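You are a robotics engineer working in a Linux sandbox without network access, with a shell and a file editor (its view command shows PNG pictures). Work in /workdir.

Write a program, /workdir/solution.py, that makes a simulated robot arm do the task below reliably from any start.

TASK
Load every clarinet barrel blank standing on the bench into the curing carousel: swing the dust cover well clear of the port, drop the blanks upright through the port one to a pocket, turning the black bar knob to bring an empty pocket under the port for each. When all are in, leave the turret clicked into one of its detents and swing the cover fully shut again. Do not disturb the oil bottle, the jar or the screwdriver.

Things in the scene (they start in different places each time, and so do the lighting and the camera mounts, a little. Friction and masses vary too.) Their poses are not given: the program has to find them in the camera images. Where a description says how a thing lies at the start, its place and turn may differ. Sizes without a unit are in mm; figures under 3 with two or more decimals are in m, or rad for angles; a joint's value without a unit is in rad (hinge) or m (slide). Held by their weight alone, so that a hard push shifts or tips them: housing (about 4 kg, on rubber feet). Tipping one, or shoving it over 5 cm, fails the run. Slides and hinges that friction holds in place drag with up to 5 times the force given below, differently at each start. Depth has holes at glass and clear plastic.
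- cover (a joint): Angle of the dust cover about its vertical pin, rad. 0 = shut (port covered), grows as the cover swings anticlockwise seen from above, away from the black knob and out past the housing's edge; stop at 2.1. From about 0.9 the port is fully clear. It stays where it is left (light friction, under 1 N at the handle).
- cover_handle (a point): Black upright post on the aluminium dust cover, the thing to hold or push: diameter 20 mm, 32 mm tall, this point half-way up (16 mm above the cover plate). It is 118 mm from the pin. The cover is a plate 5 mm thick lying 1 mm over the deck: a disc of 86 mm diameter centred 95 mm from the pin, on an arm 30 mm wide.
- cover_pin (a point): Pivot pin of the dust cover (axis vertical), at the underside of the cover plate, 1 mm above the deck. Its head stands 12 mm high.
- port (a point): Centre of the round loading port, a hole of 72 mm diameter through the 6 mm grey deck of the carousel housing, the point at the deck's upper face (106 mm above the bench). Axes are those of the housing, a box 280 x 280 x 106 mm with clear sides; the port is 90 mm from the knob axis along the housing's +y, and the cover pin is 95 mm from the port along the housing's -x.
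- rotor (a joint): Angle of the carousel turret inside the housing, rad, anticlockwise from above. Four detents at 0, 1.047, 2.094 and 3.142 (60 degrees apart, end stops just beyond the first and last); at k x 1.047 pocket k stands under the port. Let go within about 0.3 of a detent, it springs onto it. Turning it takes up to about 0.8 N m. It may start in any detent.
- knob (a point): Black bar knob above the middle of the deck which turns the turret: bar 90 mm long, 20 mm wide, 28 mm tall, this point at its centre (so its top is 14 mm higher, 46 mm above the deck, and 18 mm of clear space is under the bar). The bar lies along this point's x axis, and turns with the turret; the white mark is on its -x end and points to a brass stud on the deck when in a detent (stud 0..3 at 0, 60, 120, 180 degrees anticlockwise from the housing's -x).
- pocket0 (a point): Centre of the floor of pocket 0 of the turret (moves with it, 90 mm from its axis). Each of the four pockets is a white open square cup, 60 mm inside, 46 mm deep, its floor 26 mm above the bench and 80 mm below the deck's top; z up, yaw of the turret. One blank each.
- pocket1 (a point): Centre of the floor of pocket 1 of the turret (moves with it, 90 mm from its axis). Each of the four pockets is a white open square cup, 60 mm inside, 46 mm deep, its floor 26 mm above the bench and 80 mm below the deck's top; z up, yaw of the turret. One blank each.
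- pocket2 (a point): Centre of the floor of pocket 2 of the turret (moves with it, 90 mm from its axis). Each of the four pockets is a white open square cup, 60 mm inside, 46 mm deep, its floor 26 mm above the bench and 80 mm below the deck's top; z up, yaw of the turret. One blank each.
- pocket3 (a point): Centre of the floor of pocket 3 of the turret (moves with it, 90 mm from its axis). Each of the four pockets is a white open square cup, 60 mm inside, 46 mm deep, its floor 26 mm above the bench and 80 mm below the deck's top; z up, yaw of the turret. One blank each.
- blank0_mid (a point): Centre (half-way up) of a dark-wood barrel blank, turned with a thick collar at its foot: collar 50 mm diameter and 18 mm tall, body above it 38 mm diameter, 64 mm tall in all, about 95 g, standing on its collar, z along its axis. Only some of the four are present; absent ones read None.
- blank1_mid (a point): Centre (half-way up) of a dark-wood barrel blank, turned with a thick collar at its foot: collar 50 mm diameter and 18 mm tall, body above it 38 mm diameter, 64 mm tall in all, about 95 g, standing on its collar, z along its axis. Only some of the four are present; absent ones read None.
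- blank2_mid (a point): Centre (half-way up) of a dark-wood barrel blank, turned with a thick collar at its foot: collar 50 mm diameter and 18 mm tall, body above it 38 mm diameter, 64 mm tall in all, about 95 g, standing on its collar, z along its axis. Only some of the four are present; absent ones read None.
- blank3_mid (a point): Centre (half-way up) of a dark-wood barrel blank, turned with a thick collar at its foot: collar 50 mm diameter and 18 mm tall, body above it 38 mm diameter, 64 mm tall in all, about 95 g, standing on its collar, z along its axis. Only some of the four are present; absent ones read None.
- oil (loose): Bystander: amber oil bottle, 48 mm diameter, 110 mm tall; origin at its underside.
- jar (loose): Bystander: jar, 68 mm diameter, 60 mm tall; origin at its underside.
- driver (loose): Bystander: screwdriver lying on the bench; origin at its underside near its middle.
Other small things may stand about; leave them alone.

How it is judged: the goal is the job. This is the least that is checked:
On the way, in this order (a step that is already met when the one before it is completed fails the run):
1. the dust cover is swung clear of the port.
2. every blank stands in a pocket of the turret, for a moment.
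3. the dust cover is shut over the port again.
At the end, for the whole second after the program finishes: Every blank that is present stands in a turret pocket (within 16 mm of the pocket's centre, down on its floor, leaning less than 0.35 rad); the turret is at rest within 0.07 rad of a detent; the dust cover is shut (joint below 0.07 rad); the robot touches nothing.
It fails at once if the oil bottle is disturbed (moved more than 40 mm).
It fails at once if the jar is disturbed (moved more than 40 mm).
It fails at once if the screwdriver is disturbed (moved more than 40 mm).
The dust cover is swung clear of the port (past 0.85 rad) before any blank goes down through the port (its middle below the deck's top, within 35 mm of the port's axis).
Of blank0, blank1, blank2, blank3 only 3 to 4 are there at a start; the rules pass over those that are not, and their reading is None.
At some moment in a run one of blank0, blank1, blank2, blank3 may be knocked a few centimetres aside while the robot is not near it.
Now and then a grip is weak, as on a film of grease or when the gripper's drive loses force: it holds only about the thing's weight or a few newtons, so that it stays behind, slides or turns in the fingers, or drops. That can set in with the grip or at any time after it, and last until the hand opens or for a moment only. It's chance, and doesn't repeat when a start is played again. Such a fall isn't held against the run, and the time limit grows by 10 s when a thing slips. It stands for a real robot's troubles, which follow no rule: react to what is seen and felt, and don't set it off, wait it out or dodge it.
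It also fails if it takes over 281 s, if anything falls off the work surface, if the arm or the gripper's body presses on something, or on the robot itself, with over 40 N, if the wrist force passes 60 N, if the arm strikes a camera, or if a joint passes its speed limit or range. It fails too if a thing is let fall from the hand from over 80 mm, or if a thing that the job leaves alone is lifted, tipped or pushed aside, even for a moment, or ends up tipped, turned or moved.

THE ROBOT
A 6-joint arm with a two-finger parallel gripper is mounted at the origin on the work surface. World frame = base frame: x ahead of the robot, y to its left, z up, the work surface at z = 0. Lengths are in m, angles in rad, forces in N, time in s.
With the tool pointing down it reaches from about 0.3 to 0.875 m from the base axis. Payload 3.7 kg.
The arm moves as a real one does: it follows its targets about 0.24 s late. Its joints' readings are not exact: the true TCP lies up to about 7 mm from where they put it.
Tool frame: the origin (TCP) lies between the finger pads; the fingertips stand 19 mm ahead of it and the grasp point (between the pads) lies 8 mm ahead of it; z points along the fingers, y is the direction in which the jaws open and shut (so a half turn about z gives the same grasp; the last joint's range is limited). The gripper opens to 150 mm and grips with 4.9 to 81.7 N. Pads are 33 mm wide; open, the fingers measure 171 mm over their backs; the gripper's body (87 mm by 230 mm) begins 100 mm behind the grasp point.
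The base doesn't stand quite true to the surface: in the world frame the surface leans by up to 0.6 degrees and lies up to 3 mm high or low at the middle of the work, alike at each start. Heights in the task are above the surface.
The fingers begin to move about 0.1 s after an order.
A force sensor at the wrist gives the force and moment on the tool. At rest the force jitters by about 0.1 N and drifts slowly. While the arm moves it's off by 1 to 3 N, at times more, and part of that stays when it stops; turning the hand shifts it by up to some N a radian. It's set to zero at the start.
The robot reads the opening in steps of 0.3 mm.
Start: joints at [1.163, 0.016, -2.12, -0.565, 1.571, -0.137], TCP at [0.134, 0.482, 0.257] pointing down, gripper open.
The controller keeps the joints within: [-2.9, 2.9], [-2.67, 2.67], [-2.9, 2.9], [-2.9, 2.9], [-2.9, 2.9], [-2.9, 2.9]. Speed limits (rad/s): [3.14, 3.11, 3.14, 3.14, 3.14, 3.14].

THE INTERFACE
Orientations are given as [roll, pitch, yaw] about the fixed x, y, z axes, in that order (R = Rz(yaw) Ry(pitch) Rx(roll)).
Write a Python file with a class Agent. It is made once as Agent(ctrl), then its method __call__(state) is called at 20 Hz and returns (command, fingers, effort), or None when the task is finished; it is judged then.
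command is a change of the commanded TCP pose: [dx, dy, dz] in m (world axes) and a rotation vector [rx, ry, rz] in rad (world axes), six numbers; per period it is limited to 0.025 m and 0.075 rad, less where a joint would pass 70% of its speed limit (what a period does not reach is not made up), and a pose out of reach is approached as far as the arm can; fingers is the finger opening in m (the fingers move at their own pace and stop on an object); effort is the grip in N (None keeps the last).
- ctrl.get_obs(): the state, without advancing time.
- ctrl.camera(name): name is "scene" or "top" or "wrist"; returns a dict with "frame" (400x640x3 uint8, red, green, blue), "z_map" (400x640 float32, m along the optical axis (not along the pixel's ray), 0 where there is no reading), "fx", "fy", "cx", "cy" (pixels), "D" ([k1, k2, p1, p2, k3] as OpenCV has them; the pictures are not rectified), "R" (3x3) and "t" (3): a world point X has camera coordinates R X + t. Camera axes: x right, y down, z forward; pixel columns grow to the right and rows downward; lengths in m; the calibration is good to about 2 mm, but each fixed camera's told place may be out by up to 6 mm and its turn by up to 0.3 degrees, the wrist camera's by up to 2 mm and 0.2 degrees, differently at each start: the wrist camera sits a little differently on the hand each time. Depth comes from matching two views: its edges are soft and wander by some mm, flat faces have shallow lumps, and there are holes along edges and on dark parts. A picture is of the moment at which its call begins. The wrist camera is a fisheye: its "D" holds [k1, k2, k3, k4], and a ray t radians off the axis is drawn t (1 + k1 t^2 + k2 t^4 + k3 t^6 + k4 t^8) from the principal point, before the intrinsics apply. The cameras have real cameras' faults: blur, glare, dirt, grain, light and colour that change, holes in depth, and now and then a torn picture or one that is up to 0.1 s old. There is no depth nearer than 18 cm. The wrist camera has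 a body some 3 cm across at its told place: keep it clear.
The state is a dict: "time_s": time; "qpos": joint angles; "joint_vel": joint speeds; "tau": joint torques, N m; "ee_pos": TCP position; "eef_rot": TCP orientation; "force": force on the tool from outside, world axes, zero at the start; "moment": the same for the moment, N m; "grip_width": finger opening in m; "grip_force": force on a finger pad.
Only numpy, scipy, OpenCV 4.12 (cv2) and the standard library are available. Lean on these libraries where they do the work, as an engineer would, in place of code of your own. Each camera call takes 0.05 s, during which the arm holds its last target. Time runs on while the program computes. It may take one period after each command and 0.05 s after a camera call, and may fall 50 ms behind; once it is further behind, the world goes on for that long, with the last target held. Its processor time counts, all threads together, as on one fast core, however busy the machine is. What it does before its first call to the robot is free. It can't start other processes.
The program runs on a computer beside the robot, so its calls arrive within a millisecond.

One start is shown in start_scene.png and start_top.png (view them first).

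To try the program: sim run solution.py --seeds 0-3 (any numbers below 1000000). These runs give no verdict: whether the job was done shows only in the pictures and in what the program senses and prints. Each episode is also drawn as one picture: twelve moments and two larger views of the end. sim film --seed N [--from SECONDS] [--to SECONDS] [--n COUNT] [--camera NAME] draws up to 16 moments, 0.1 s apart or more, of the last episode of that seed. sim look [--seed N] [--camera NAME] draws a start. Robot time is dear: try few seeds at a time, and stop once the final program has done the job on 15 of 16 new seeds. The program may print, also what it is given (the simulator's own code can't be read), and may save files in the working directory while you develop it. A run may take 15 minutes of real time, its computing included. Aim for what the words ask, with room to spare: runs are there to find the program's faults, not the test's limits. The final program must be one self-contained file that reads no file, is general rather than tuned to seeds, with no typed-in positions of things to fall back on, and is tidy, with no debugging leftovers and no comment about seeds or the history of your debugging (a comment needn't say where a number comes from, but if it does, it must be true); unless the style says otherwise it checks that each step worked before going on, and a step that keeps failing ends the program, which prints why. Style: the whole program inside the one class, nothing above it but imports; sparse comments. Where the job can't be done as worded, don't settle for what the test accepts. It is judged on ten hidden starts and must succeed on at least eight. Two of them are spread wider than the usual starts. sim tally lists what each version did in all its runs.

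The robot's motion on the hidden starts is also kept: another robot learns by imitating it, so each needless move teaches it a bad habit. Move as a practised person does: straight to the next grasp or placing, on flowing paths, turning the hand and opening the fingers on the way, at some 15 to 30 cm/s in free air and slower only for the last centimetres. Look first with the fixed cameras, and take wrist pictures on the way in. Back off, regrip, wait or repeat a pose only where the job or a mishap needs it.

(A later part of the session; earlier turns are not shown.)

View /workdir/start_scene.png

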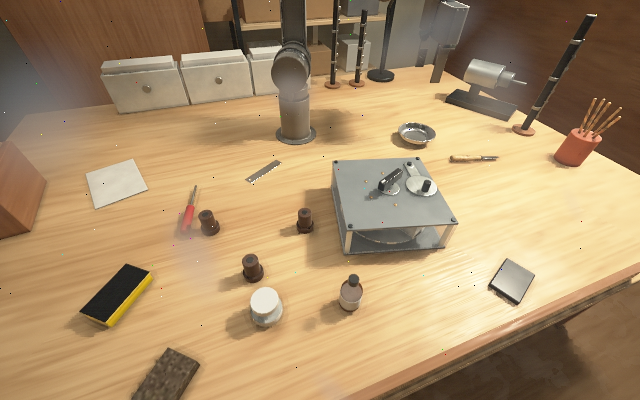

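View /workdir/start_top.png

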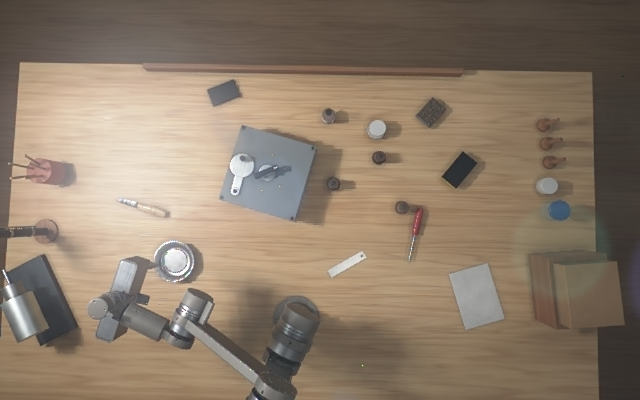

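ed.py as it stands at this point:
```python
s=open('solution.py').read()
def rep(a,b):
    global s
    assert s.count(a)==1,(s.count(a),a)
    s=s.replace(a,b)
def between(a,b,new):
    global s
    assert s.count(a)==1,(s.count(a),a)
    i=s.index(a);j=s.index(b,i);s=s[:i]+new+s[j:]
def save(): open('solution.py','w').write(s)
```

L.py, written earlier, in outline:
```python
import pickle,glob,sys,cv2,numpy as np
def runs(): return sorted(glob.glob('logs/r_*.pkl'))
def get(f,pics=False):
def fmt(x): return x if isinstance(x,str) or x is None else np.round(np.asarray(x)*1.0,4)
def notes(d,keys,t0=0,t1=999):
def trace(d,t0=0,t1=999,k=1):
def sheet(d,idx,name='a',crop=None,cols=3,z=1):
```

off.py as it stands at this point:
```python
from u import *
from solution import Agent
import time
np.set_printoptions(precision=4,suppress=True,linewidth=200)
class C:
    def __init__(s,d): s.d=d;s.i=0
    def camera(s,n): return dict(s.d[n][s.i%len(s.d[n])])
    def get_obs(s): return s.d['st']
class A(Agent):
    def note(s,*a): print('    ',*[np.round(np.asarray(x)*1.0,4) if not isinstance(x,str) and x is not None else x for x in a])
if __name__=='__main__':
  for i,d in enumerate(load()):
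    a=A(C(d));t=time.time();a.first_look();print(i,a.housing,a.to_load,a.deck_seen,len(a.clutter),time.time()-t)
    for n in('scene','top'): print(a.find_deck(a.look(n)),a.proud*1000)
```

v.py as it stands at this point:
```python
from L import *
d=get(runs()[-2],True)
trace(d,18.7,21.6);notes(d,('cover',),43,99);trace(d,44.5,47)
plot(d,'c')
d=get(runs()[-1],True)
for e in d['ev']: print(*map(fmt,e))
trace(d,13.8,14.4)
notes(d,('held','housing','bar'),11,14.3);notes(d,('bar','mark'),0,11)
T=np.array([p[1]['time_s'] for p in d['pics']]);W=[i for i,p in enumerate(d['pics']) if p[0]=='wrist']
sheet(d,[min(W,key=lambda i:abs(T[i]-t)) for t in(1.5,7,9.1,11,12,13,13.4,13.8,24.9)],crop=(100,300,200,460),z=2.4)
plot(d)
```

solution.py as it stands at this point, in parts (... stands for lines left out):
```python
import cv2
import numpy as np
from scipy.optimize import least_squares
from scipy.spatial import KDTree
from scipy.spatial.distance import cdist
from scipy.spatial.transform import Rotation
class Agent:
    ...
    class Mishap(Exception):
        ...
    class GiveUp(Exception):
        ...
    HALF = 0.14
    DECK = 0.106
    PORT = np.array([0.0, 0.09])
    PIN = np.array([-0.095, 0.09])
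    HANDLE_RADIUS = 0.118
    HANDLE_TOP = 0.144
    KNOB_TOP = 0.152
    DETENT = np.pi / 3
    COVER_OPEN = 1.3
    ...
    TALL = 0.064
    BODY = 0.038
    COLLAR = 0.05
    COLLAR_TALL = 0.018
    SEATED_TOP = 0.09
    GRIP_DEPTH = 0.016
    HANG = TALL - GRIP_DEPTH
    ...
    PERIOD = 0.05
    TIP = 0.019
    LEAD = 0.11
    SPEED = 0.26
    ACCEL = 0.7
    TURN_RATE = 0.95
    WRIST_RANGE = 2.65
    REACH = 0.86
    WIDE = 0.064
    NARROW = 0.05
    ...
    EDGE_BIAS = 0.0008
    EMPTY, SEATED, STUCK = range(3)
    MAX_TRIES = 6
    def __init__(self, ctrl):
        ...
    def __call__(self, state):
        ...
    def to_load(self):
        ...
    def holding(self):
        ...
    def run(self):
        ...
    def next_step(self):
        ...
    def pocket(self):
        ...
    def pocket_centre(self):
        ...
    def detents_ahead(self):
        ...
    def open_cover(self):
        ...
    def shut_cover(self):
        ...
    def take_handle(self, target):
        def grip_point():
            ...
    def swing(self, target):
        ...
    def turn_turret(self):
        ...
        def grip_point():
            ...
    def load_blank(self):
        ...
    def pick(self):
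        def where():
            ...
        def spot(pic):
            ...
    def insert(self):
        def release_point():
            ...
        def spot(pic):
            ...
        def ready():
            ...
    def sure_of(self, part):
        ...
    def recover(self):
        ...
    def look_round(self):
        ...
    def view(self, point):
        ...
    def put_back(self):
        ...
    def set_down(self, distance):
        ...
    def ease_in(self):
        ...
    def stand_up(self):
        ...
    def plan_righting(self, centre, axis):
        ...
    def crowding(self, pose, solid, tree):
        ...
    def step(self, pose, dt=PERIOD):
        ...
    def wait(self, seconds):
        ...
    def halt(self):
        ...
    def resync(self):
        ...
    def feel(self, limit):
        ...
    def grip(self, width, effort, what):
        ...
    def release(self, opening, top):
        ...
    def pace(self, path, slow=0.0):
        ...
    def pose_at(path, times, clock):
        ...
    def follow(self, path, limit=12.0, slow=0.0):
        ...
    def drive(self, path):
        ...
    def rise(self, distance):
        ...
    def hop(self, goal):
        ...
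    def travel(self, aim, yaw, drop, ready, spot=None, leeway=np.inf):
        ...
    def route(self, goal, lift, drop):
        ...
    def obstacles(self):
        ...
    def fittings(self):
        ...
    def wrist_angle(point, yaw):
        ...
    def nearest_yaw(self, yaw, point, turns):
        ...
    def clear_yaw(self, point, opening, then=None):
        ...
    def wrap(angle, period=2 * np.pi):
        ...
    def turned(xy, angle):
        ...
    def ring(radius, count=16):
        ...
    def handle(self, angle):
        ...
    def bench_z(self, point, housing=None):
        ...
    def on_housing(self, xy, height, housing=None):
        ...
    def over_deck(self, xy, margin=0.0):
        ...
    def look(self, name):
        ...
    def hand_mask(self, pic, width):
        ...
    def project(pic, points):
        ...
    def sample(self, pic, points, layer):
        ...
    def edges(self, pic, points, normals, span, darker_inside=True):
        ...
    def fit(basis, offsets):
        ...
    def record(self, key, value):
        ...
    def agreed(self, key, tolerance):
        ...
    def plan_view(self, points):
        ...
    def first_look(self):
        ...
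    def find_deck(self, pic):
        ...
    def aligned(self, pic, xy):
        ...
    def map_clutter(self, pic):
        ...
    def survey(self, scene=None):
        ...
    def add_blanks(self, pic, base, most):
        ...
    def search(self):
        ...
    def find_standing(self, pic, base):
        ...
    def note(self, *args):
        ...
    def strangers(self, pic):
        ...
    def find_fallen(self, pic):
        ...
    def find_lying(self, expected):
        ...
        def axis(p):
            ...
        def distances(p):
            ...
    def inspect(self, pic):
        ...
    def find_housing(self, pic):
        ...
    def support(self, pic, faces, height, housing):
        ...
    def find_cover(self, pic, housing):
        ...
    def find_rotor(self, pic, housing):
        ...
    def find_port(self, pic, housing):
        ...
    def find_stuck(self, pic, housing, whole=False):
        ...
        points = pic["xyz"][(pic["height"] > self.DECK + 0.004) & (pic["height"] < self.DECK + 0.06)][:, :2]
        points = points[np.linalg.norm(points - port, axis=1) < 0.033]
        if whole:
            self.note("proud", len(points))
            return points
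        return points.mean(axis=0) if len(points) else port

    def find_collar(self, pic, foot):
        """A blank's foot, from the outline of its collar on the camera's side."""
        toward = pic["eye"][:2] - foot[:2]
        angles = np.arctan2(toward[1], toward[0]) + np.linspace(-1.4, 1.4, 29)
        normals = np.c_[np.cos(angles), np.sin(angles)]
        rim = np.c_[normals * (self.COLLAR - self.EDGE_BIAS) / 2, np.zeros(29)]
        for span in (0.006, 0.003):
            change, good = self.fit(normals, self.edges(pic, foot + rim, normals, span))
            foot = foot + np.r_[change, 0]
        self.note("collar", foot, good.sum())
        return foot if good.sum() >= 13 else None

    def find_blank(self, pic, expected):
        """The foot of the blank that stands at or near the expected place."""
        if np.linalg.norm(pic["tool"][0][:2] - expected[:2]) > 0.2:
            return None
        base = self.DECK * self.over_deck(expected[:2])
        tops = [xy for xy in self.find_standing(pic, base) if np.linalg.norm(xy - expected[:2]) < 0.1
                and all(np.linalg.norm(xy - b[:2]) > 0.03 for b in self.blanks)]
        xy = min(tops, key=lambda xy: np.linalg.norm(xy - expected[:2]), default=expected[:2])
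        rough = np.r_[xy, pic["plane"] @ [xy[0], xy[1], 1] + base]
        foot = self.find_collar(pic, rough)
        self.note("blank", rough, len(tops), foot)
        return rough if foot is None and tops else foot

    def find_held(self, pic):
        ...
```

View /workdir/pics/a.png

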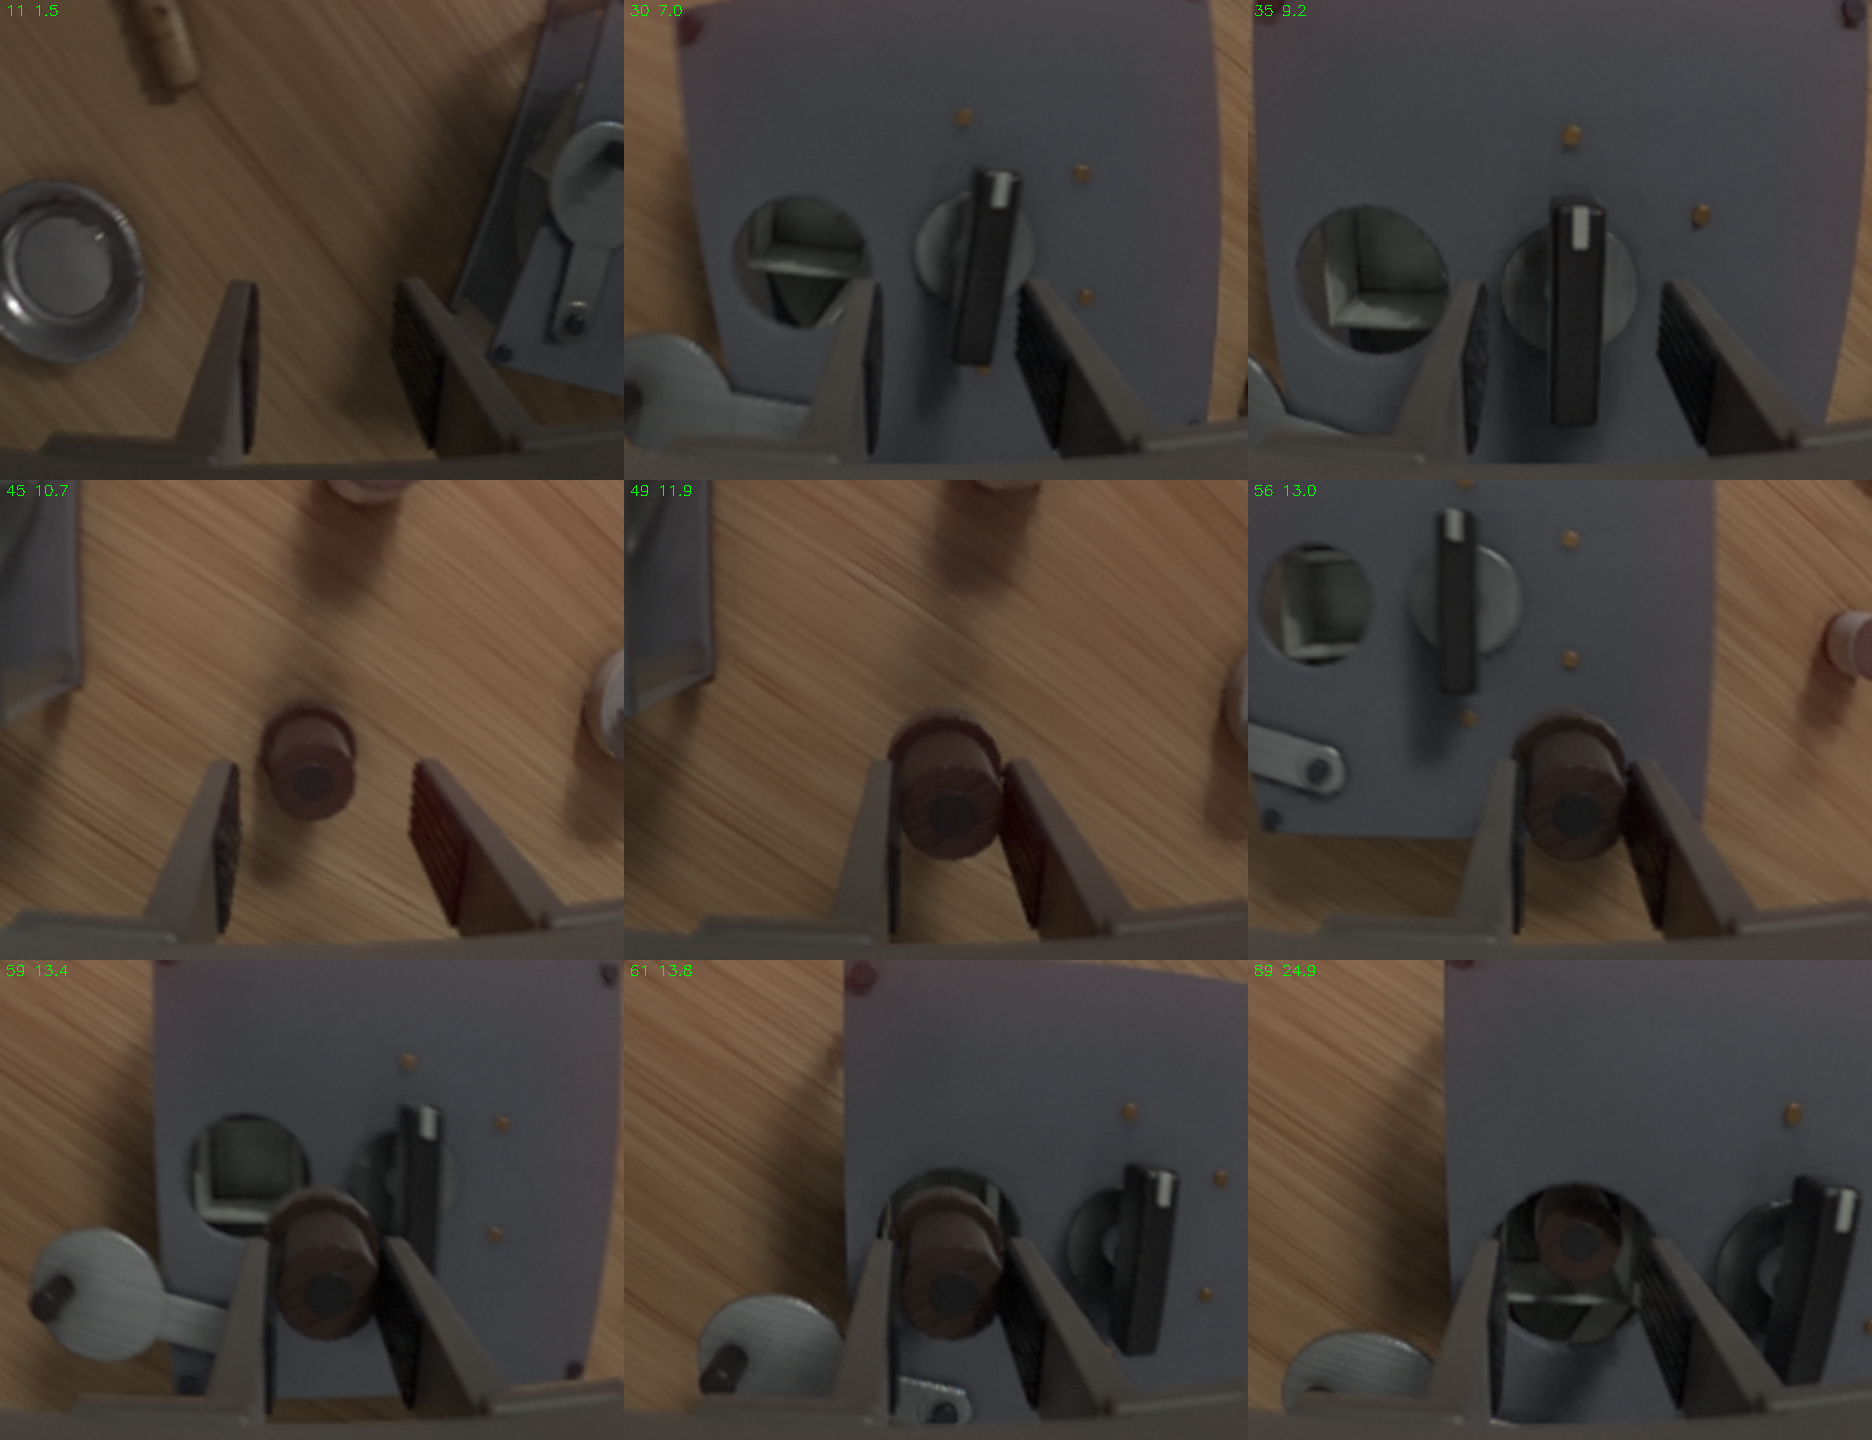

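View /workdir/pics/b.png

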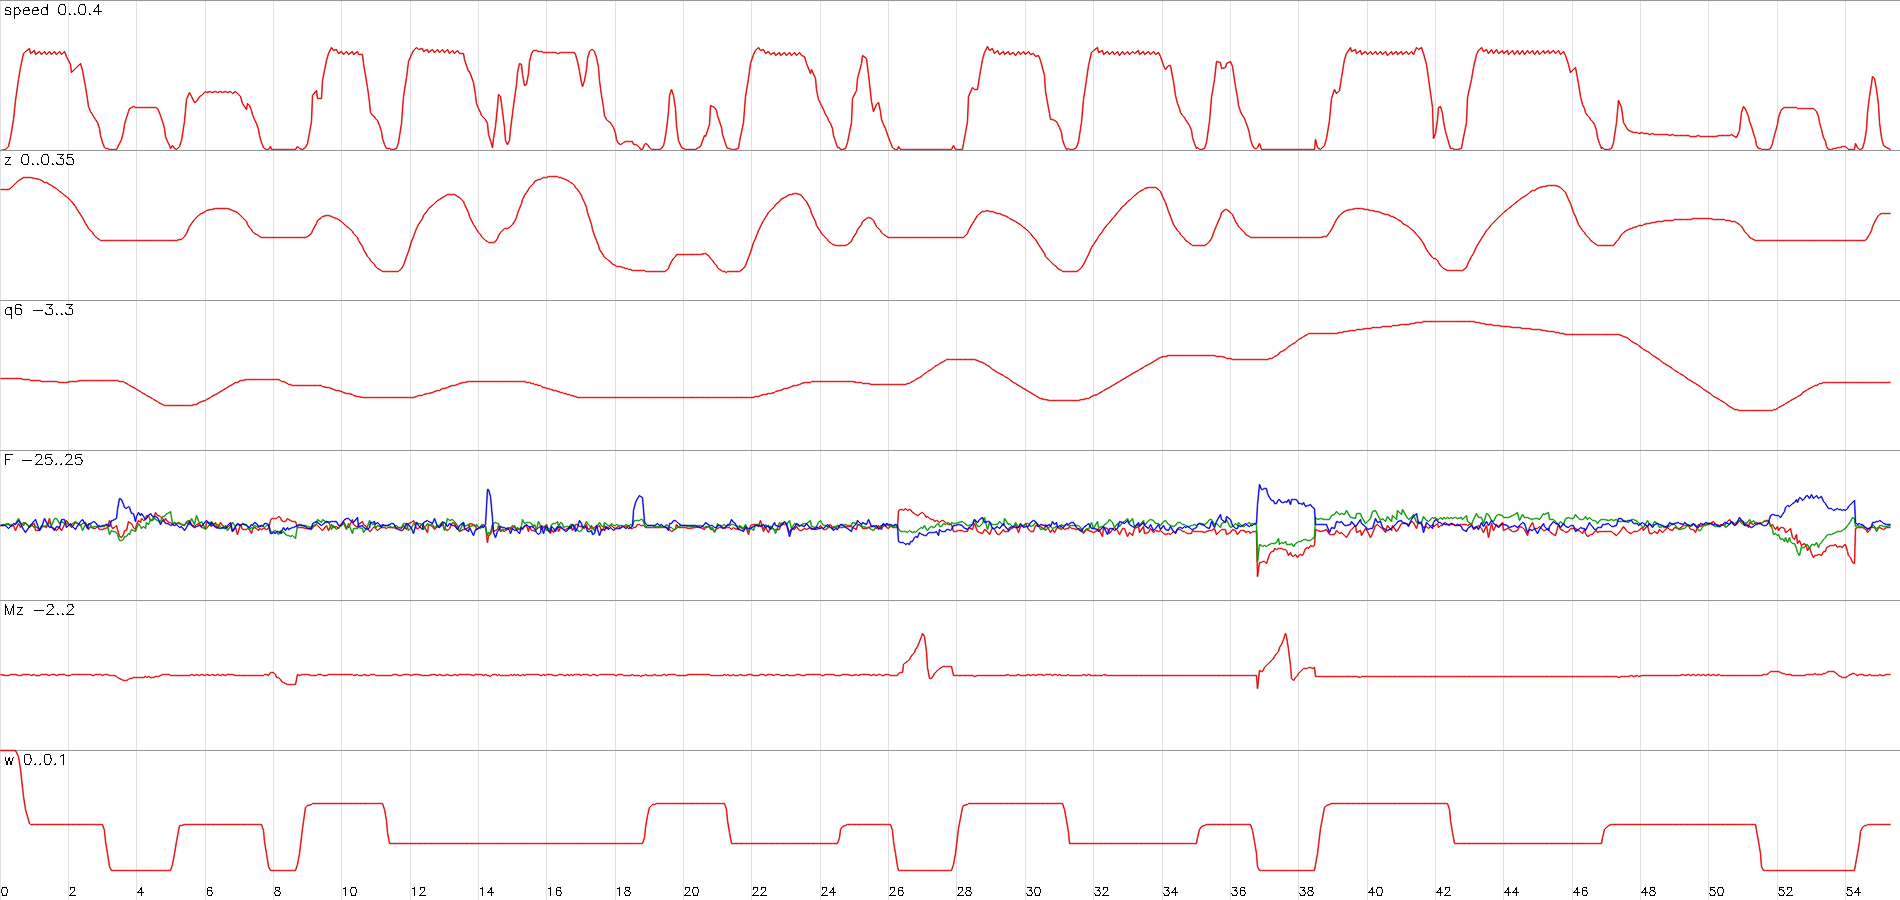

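```bash
cd /workdir; python3 - <<'E'
from ed import *
between("    def find_collar(","    def find_blank(",'''    def find_outline(self, pic, foot):
        """A standing blank's foot, from the far rim of its top and the near rim of its collar."""
        toward = pic["eye"][:2] - foot[:2]
        angles = np.r_[np.linspace(-1.4, 1.4, 25), np.pi + np.linspace(-1.3, 1.3, 25)]
        normals = self.turned(np.c_[np.cos(angles), np.sin(angles)], np.arctan2(toward[1], toward[0]))
        far = np.arange(50) >= 25
        radius = np.where(far, self.BODY, self.COLLAR) / 2 - self.EDGE_BIAS
        rims = np.c_[normals * radius[:, None], np.zeros(50)] + np.outer(far * self.TALL, np.r_[-pic["plane"][:2], 1])
        # The collar's glossy wall may pass for the bench, so its rim is free to lie nearer or farther.
        basis = np.c_[normals, ~far * np.cos(angles)]
        for span in (0.007, 0.0045):
            change, good = self.fit(basis, self.edges(pic, foot + rims, normals, span))
            foot = foot + np.r_[change[:2], 0]
        self.note("collar", foot, good[~far].sum(), good[far].sum(), change[2])
        return foot if min(good[far].sum(), good[~far].sum()) >= 8 and -0.0075 < change[2] < 0.003 else None

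''')
s=open('solution.py').read() if 0 else None
import ed
ed.s=ed.s.replace("find_collar","find_outline");save()
E
cat > v.py <<'E'
from L import *
from solution import Agent
from off import C
for f in runs()[-2:]:
  d=get(f,True);c=C(None);a=Agent(c);N=[];a.note=lambda *x:N.append(x)
  for i,t,n in d['notes']:
    if n[0] in('blank','held') and t<34:
        _,st,p=d['pics'][i];c.d={'wrist':[p],'st':st};pic=a.look('wrist');N.clear()
        a.housing=[l for l in d['log'] if l['npic']>=i][0]['housing']
        if n[0]=='blank': r=a.find_outline(pic,n[1]);print(i,round(t,2),'blank',fmt(n[1]),fmt(n[3]),fmt(r),*map(fmt,N[0][2:]))
        else: r=a.find_held(pic);print(i,round(t,2),'   held',fmt(n[1]),fmt(r),*(map(fmt,N[0][2:]) if N else ''))
d=get(runs()[-2]);trace(d,33.3,34.1);trace(d,8.2,8.9);trace(d,21.9,22.6)
d=get(runs()[-1]);notes(d,('blank','collar'),41,42.5)
E
python3 v.py; sim tally | tail -4
```

```text
31 7.0 blank [ 0.5485 -0.1377  0.0015] [ 0.5474 -0.141   0.0015] [ 0.5476 -0.1389  0.0015] 16.0 18.0 -0.0017
32 7.15 blank [ 0.5518 -0.1378  0.0015] None [ 0.5483 -0.1454  0.0015] 14.0 15.0 -0.003
33 7.3 blank [ 0.5581 -0.1403  0.0016] [ 0.5471 -0.1421  0.0016] [ 0.5476 -0.1384  0.0016] 11.0 11.0 -0.0043
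34 7.45 blank [ 0.5474 -0.141   0.0019] [ 0.5471 -0.1417  0.0019] None 23.0 3.0 -0.0002
35 7.6 blank [ 0.5483 -0.1392  0.002 ] [ 0.5471 -0.142   0.002 ] [ 0.5475 -0.1409  0.002 ] 19.0 19.0 -0.0007
36 7.75 blank [ 0.549  -0.1406  0.0021] [ 0.5469 -0.1421  0.0021] [ 0.5476 -0.1411  0.0021] 23.0 25.0 -0.0007
37 8.55    held [-0.001  -0.0009] [ 0.0004 -0.0006] 20.0 12.0 -0.0009
38 8.7    held [-0.001  -0.0008] [ 0.0005 -0.0006] 19.0 12.0 -0.0011
39 8.85    held [-0.0011 -0.0008] [ 0.0008 -0.0005] 20.0 13.0 -0.0014
40 9.0    held [-0.0011 -0.0006] [ 0.0006 -0.0004] 22.0 12.0 -0.0013
41 9.15    held [-0.001  -0.0005] [ 0.0004 -0.0004] 19.0 12.0 -0.001
42 9.3    held [-0.0016 -0.0013] [ 0.0003 -0.0003] 15.0 12.0 -0.0008
43 9.45    held [-0.002  -0.0019] [ 0.0003 -0.0003] 14.0 12.0 -0.0006
44 9.6    held [-0.0019 -0.0018] [ 0.0003 -0.0008] 12.0 13.0 -0.001
76 17.55 blank [ 0.4142 -0.4026  0.0037] None None 0.0 0.0 0.0
77 17.7 blank [ 0.4142 -0.4026  0.0037] None None 0.0 0.0 0.0
78 17.85 blank [ 0.4142 -0.4026  0.0038] None None 9.0 0.0 0.0018
79 18.0 blank [ 0.4142 -0.4026  0.0039] [ 0.4153 -0.3958  0.0039] None 19.0 0.0 0.0018
80 18.15 blank [ 0.4165 -0.3924  0.004 ] [ 0.4151 -0.3965  0.004 ] [ 0.4157 -0.3956  0.004 ] 17.0 17.0 -0.0004
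81 18.3 blank [ 0.4171 -0.3952  0.0041] [ 0.4147 -0.3967  0.0041] [ 0.4154 -0.3955  0.0041] 15.0 25.0 -0.0004
82 19.1    held [-0.0007 -0.0006] [ 0.0005 -0.0005] 18.0 12.0 -0.0006
83 19.25    held [-0.0003 -0.0007] [ 0.0012 -0.0004] 17.0 13.0 -0.0011
90 20.85 blank [ 0.4155 -0.3921  0.0041] [ 0.414  -0.3942  0.0041] [ 0.4147 -0.3934  0.0041] 19.0 25.0 -0.0004
91 21.0 blank [ 0.4155 -0.3922  0.0041] [ 0.414  -0.3945  0.0041] [ 0.4146 -0.3934  0.0041] 18.0 25.0 -0.0003
92 21.15 blank [ 0.4156 -0.3927  0.0042] [ 0.4138 -0.3942  0.0042] [ 0.4145 -0.3934  0.0042] 19.0 25.0 -0.0004
93 21.3 blank [ 0.4159 -0.3933  0.0041] [ 0.4136 -0.3944  0.0041] [ 0.4145 -0.3937  0.0041] 19.0 25.0 -0.0004
94 22.15    held [-0.     -0.0006] [ 0.0009 -0.0005] 18.0 12.0 -0.0005
95 22.3    held [-0.     -0.0007] [ 0.0011 -0.0006] 18.0 12.0 -0.0007
96 22.45    held [-0.     -0.0006] [ 0.0012 -0.0006] 18.0 13.0 -0.0009
97 22.6    held [-0.0002 -0.0004] [ 0.0009 -0.0004] 18.0 12.0 -0.0007
98 22.75    held [-0.0003 -0.0005] [ 0.0008 -0.0005] 18.0 12.0 -0.0007
99 22.9    held [-0.0002 -0.0004] [ 0.0007 -0.0004] 19.0 12.0 -0.0005
100 23.05    held [-0.0002 -0.0003] [ 0.0007 -0.0004] 19.0 12.0 -0.0004
101 23.2    held [-0.0003 -0.0004] [ 0.0007 -0.0004] 19.0 12.0 -0.0005
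102 23.35    held [-0.0003 -0.0004] [ 0.0006 -0.0005] 19.0 12.0 -0.0004
103 23.5    held [-0.0003 -0.0005] [ 0.0006 -0.0005] 20.0 12.0 -0.0005
104 23.65    held [-0.0003 -0.0004] [ 0.0006 -0.0005] 19.0 12.0 -0.0005
105 23.8    held [-0.0001 -0.0004] [ 0.0006 -0.0007] 18.0 12.0 -0.0003
106 23.95    held [-0.0001 -0.0004] [ 0.0007 -0.0006] 18.0 12.0 -0.0003
139 31.95 blank [ 0.5713 -0.4199  0.0021] [ 0.5701 -0.4248  0.0021] [ 0.5703 -0.4219  0.0021] 25.0 25.0 -0.0024
140 32.1 blank [ 0.571  -0.4209  0.0023] [ 0.5701 -0.4251  0.0023] [ 0.5704 -0.4223  0.0023] 21.0 25.0 -0.0023
141 32.25 blank [ 0.5747 -0.4228  0.0025] [ 0.5697 -0.425   0.0025] [ 0.5703 -0.4227  0.0025] 15.0 15.0 -0.0019
142 32.4 blank [ 0.5701 -0.425   0.0026] [ 0.57   -0.4255  0.0026] None 24.0 0.0 -0.0
143 32.55 blank [ 0.57   -0.4251  0.0028] [ 0.5698 -0.4258  0.0028] None 22.0 6.0 -0.0003
144 32.7 blank [ 0.5709 -0.4239  0.0028] [ 0.5695 -0.4265  0.0028] [ 0.5702 -0.4249  0.0028] 18.0 23.0 -0.0009
145 32.85 blank [ 0.5715 -0.4245  0.0028] [ 0.5696 -0.427   0.0028] [ 0.5715 -0.4248  0.0028] 22.0 25.0 -0.0024
146 33.6    held [-0.0003 -0.001 ] [ 0.0013 -0.0007] 18.0 12.0 -0.0011
147 33.75    held [ 0.0002 -0.0009] [ 0.0018 -0.0006] 18.0 13.0 -0.0012
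148 33.9    held [ 0.0029 -0.0012] None 14.0 1.0 -0.0015
40 9.9 blank [ 0.6298 -0.1268 -0.0023] None None 2.0 0.0 0.0035
41 10.05 blank [ 0.6298 -0.1268 -0.0021] None None 4.0 0.0 0.0008
42 10.2 blank [ 0.6298 -0.1268 -0.002 ] None None 0.0 0.0 0.0
43 10.35 blank [ 0.6298 -0.1268 -0.0018] [ 0.6232 -0.1198 -0.0018] None 15.0 4.0 -0.0002
44 10.5 blank [ 0.6228 -0.1136 -0.0015] [ 0.6226 -0.1194 -0.0015] [ 0.6226 -0.1187 -0.0015] 21.0 19.0 -0.0
45 10.65 blank [ 0.6249 -0.1178 -0.0013] [ 0.6191 -0.1211 -0.0013] [ 0.6222 -0.119  -0.0013] 16.0 25.0 -0.0034
46 11.5    held [-0.0051 -0.0012] [-0.0003  0.0016] 13.0 12.0 -0.0038
47 11.65    held [-0.0047 -0.0008] [-0.0002  0.0015] 14.0 12.0 -0.0039
48 11.8    held [-0.0042  0.0001] [0.     0.0013] 17.0 12.0 -0.0041
49 11.95    held [-0.0042 -0.0004] [-0.      0.0014] 17.0 12.0 -0.0041
50 12.1    held [-0.0042 -0.0002] [-0.0002  0.0014] 14.0 12.0 -0.0041
51 12.25    held [-0.0048 -0.0009] [-0.0003  0.0018] 12.0 12.0 -0.0003
52 12.4    held None [-0.0003  0.0016] 13.0 12.0 -0.0
68 20.35 blank [ 0.625  -0.1175 -0.0013] [ 0.6199 -0.1206 -0.0013] [ 0.6231 -0.1186 -0.0013] 15.0 25.0 -0.0031
69 20.5 blank [ 0.6256 -0.1173 -0.0013] [ 0.6209 -0.121  -0.0013] [ 0.6231 -0.1187 -0.0013] 16.0 25.0 -0.0027
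70 20.65 blank [ 0.6256 -0.117  -0.0013] [ 0.6207 -0.1208 -0.0013] [ 0.6231 -0.1187 -0.0013] 13.0 25.0 -0.0027
71 21.5    held [-0.0002 -0.    ] [0.0029 0.0013] 8.0 12.0 -0.0025
72 21.65    held [-0.0004 -0.0004] [0.0029 0.0016] 11.0 12.0 -0.0038
73 21.8    held [0.0009 0.0009] [0.0075 0.002 ] 12.0 12.0 -0.0019
74 21.95    held [-0.0008 -0.0009] [0.0031 0.0012] 14.0 12.0 -0.0037
75 22.1    held None [0.0029 0.0018] 13.0 12.0 -0.0007
76 22.25    held [0.0022 0.0014] [0.0029 0.0015] 12.0 12.0 0.0001
77 22.4    held [0.0029 0.001 ] [0.0029 0.0014] 15.0 12.0 0.0003
107 29.85 blank [ 0.5027 -0.2814 -0.0007] [ 0.5007 -0.2842 -0.0007] [ 0.5009 -0.2826 -0.0007] 17.0 19.0 -0.0008
108 30.0 blank [ 0.5113 -0.2862 -0.0006] None None 6.0 2.0 -0.0026
109 30.15 blank [ 0.506  -0.2852 -0.0003] [ 0.5054 -0.2836 -0.0003] None 5.0 0.0 -0.0
110 30.3 blank [ 0.5054 -0.2842 -0.0001] [ 0.5005 -0.2836 -0.0001] None 21.0 7.0 0.0011
111 30.45 blank [ 0.5029 -0.2814  0.0002] [ 0.5005 -0.2835  0.0002] [ 0.4998 -0.2832  0.0002] 16.0 23.0 0.0004
112 30.6 blank [ 0.5034 -0.2819  0.0004] [ 0.5004 -0.2836  0.0004] [ 0.4995 -0.2836  0.0004] 11.0 24.0 -0.0025
113 31.4    held [-0.0055 -0.0019] [-0.0011  0.0012] 9.0 13.0 0.0007
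114 31.55    held [-0.001   0.0015] [-0.0008  0.0003] 10.0 12.0 -0.0029
115 31.7    held [-0.0048 -0.0016] [0.0008 0.0008] 8.0 12.0 -0.0011
116 31.85    held [-0.0047 -0.0011] [-0.001   0.0006] 15.0 13.0 -0.0034
117 32.0    held [-0.0048 -0.0012] [-0.0012  0.0007] 10.0 13.0 -0.0025
118 32.15    held [-0.0009  0.0011] [-0.0012  0.0007] 8.0 12.0 -0.0023
119 32.3    held [-0.0008  0.0012] [-0.0012  0.0011] 14.0 12.0 0.0008
120 32.45    held [-0.0008  0.0013] [-0.0012  0.0011] 12.0 12.0 0.0008
121 32.6    held [-0.0048 -0.0014] [-0.0012  0.0004] 11.0 12.0 -0.0024
122 32.75    held [-0.005  -0.0015] [-0.0011 -0.0002] 13.0 12.0 -0.0035
123 32.9    held [-0.005  -0.0016] [-0.0011 -0.0004] 15.0 12.0 -0.0036
33.30 [ 0.57  -0.426  0.051  0.533  0.   ] [0.3 0.2 1. ] [ 1.8 -0.4 -0.2] -0.01 w 64.1/26 f 0
33.35 [ 0.57  -0.426  0.051  0.533  0.   ] [0.2 0.2 0.3] [ 2.  -0.9  0. ] -0.02 w 60.2/26 f 0
33.40 [ 0.57  -0.426  0.051  0.533  0.   ] [0.3 0.  0.3] [ 1.4 -0.5  0.1] -0.01 w 53.0/26 f 0
33.45 [ 0.57  -0.426  0.051  0.533  0.   ] [ 0.3 -0.1  0.4] [ 1.4 -0.4  0.2] -0.01 w 44.7/26 f 0
33.50 [ 0.57  -0.426  0.051  0.533  0.   ] [ 0.3 -0.1  0.4] [ 2.2 -0.7 -0.5] -0.01 w 37.5/26 f 15
33.55 [ 0.57  -0.426  0.053  0.533  0.   ] [ 0.3 -0.2 -1.9] [ 1.9 -0.6  0. ] -0.01 w 37.5/26 f 15
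33.60 [ 0.57  -0.426  0.059  0.533  0.   ] [ 0.3 -0.2 -7.5] [ 1.9 -0.7 -0.1] -0.01 w 37.5/26 f 15
33.70 [ 0.569 -0.424  0.068  0.536  0.   ] [  0.5  -2.3 -17. ] [ 2.  -0.8 -0.1] -0.01 w 37.8/26 f 5
33.75 [ 0.568 -0.417  0.08   0.545  0.   ] [  0.9  -8.9 -27.8] [ 2.1 -1.3 -1.4] -0.02 w 37.8/26 f 4
33.85 [ 0.567 -0.405  0.092  0.561  0.   ] [  1.2 -19.9 -32.9] [ 3.  -2.3 -0.6] -0.01 w 37.8/26 f 3
33.90 [ 0.565 -0.39   0.103  0.581  0.   ] [  3.4 -34.7 -37.2] [ 2.4 -2.5 -0.2] -0.01 w 34.0/26 f 0
34.00 [ 0.565 -0.39   0.103  0.581  0.   ] [  3.5 -26.3 -19.4] [ 2.  -2.3  2.5] -0.01 w 27.1/64 f 0
34.05 [ 0.565 -0.39   0.103  0.581  0.   ] [  2.9 -19.1 -10.8] [ 2.2 -1.8  0.9] -0.02 w 26.2/64 f 0
34.10 [ 0.565 -0.39   0.103  0.581  0.   ] [  2.3 -11.1  -3.2] [1.5 0.2 2.5] -0.01 w 26.2/64 f 0
8.20 [ 0.547 -0.142  0.05   0.386  0.   ] [0.4 0.4 2. ] [ 1.2 -0.9 -0.3] -0.01 w 64.1/26 f 0
8.25 [ 0.547 -0.142  0.05   0.386  0.   ] [0.3 0.5 1. ] [ 1.6 -1.4 -0.2] -0.01 w 64.1/26 f 0
8.30 [ 0.547 -0.142  0.05   0.386  0.   ] [0.3 0.4 0.8] [ 1.7 -1.2 -0.1] -0.01 w 60.2/26 f 0
8.35 [ 0.547 -0.142  0.05   0.386  0.   ] [0.5 0.4 1. ] [ 1.3 -1.5  0.5] -0.02 w 53.0/26 f 0
8.40 [ 0.547 -0.142  0.05   0.386  0.   ] [0.5 0.4 1. ] [ 1.5 -1.3  0.2] -0.01 w 44.7/26 f 0
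8.45 [ 0.547 -0.142  0.05   0.386  0.   ] [0.5 0.3 1. ] [ 1.6 -1.6 -0.6] -0.02 w 37.5/26 f 15
8.50 [ 0.547 -0.142  0.052  0.386  0.   ] [ 0.5  0.3 -1.3] [ 2.1 -1.3  0.3] -0.01 w 37.5/26 f 15
8.55 [ 0.547 -0.142  0.058  0.386  0.   ] [ 0.5  0.3 -6.9] [ 1.8 -1.3  0.5] -0.02 w 37.5/26 f 15
8.65 [ 0.547 -0.142  0.068  0.386  0.   ] [  0.2   0.5 -16.5] [ 1.6 -2.1 -1.7] -0.01 w 37.5/26 f 15
8.70 [ 0.547 -0.142  0.082  0.387  0.   ] [ -0.5   0.5 -29.6] [ 1.6 -1.7 -1.5] -0.02 w 37.5/26 f 15
8.80 [ 0.546 -0.137  0.098  0.395  0.   ] [ -1.1  -3.8 -39.3] [ 1.9 -0.7 -2.5] -0.01 w 37.5/26 f 15
8.85 [ 0.545 -0.127  0.115  0.413  0.   ] [  0.9 -14.2 -49. ] [ 0.6 -0.7 -2.9] -0.02 w 37.5/26 f 15
21.90 [ 0.414 -0.394  0.052  0.096  0.   ] [ 0.  -0.3  0.2] [ 1.7 -1.5  0. ] -0.02 w 60.2/26 f 0
21.95 [ 0.414 -0.394  0.052  0.096  0.   ] [ 0.1 -0.4  0.2] [ 1.8 -1.5  0.4] -0.02 w 53.0/26 f 0
22.00 [ 0.414 -0.394  0.052  0.096  0.   ] [ 0.2 -0.5  0.3] [ 1.7 -1.5  0.5] -0.02 w 44.7/26 f 0
22.05 [ 0.414 -0.394  0.052  0.096  0.   ] [ 0.2 -0.5  0.4] [ 1.7 -2.3 -0.6] -0.02 w 37.5/26 f 15
22.10 [ 0.414 -0.394  0.054  0.096  0.   ] [ 0.2 -0.5 -1.9] [ 2.  -1.8  0.5] -0.02 w 37.5/26 f 15
22.15 [ 0.414 -0.394  0.06   0.096  0.   ] [ 0.2 -0.5 -7.5] [ 1.8 -1.8  0.3] -0.02 w 37.5/26 f 15
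22.25 [ 0.414 -0.392  0.07   0.092  0.   ] [ -0.2  -2.3 -16.8] [ 1.4 -1.8 -1. ] -0.02 w 37.5/26 f 15
22.30 [ 0.415 -0.385  0.081  0.082  0.   ] [ -1.4  -8.8 -27.5] [ 2.  -1.1 -1.6] -0.02 w 37.5/26 f 15
22.40 [ 0.416 -0.373  0.093  0.063  0.   ] [ -3.5 -19.3 -32.4] [ 1.1 -1.  -2.1] -0.02 w 37.5/26 f 15
22.45 [ 0.418 -0.357  0.105  0.039  0.   ] [ -4.6 -34.  -36.9] [ 1.5 -1.9 -1.4] -0.01 w 37.5/26 f 15
22.55 [ 0.419 -0.341  0.114  0.013  0.   ] [ -4.2 -42.3 -30. ] [ 1.4 -2.5 -1.7] -0.03 w 37.5/26 f 15
22.60 [ 0.421 -0.323  0.123 -0.013  0.   ] [ -4.7 -52.6 -30.4] [-0.5 -2.4  0.8] -0.01 w 37.5/26 f 15
157 41.05 collar [ 0.4055 -0.432   0.0006] 15.0
157 41.05 blank [ 0.4058 -0.4284  0.0006] 1.0 [ 0.4055 -0.432   0.0006]
158 41.2 collar [ 0.4043 -0.4328  0.0008] 20.0
158 41.2 blank [ 0.4054 -0.4304  0.0008] 1.0 [ 0.4043 -0.4328  0.0008]
159 41.35 collar [ 0.404  -0.4327  0.001 ] 18.0
159 41.35 blank [ 0.4045 -0.4307  0.001 ] 1.0 [ 0.404  -0.4327  0.001 ]
160 41.5 collar [ 0.4071 -0.4316  0.0012] 19.0
160 41.5 blank [ 0.404  -0.431   0.0012] 1.0 [ 0.4071 -0.4316  0.0012]
161 41.65 collar [ 0.4079 -0.4296  0.0013] 23.0
161 41.65 blank [ 0.4034 -0.4314  0.0013] 1.0 [ 0.4079 -0.4296  0.0013]
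162 41.8 collar [ 0.4082 -0.43    0.0015] 18.0
162 41.8 blank [ 0.4034 -0.4316  0.0015] 1.0 [ 0.4082 -0.43    0.0015]
version 3, dev.py: 1 runs, on seeds 0; peak wrist force 21 N, highest fall 22 mm, largest shift of a thing to be left alone 0 mm
version 4, dev.py: 1 runs, on seeds 0; peak wrist force 22 N, highest fall 20 mm, largest shift of a thing to be left alone 0 mm
version 5, dev.py: 2 runs, on seeds 0-1; peak wrist force 22 N, highest fall 21 mm, largest shift of a thing to be left alone 0 mm
The program as it stands hasn't run.
```

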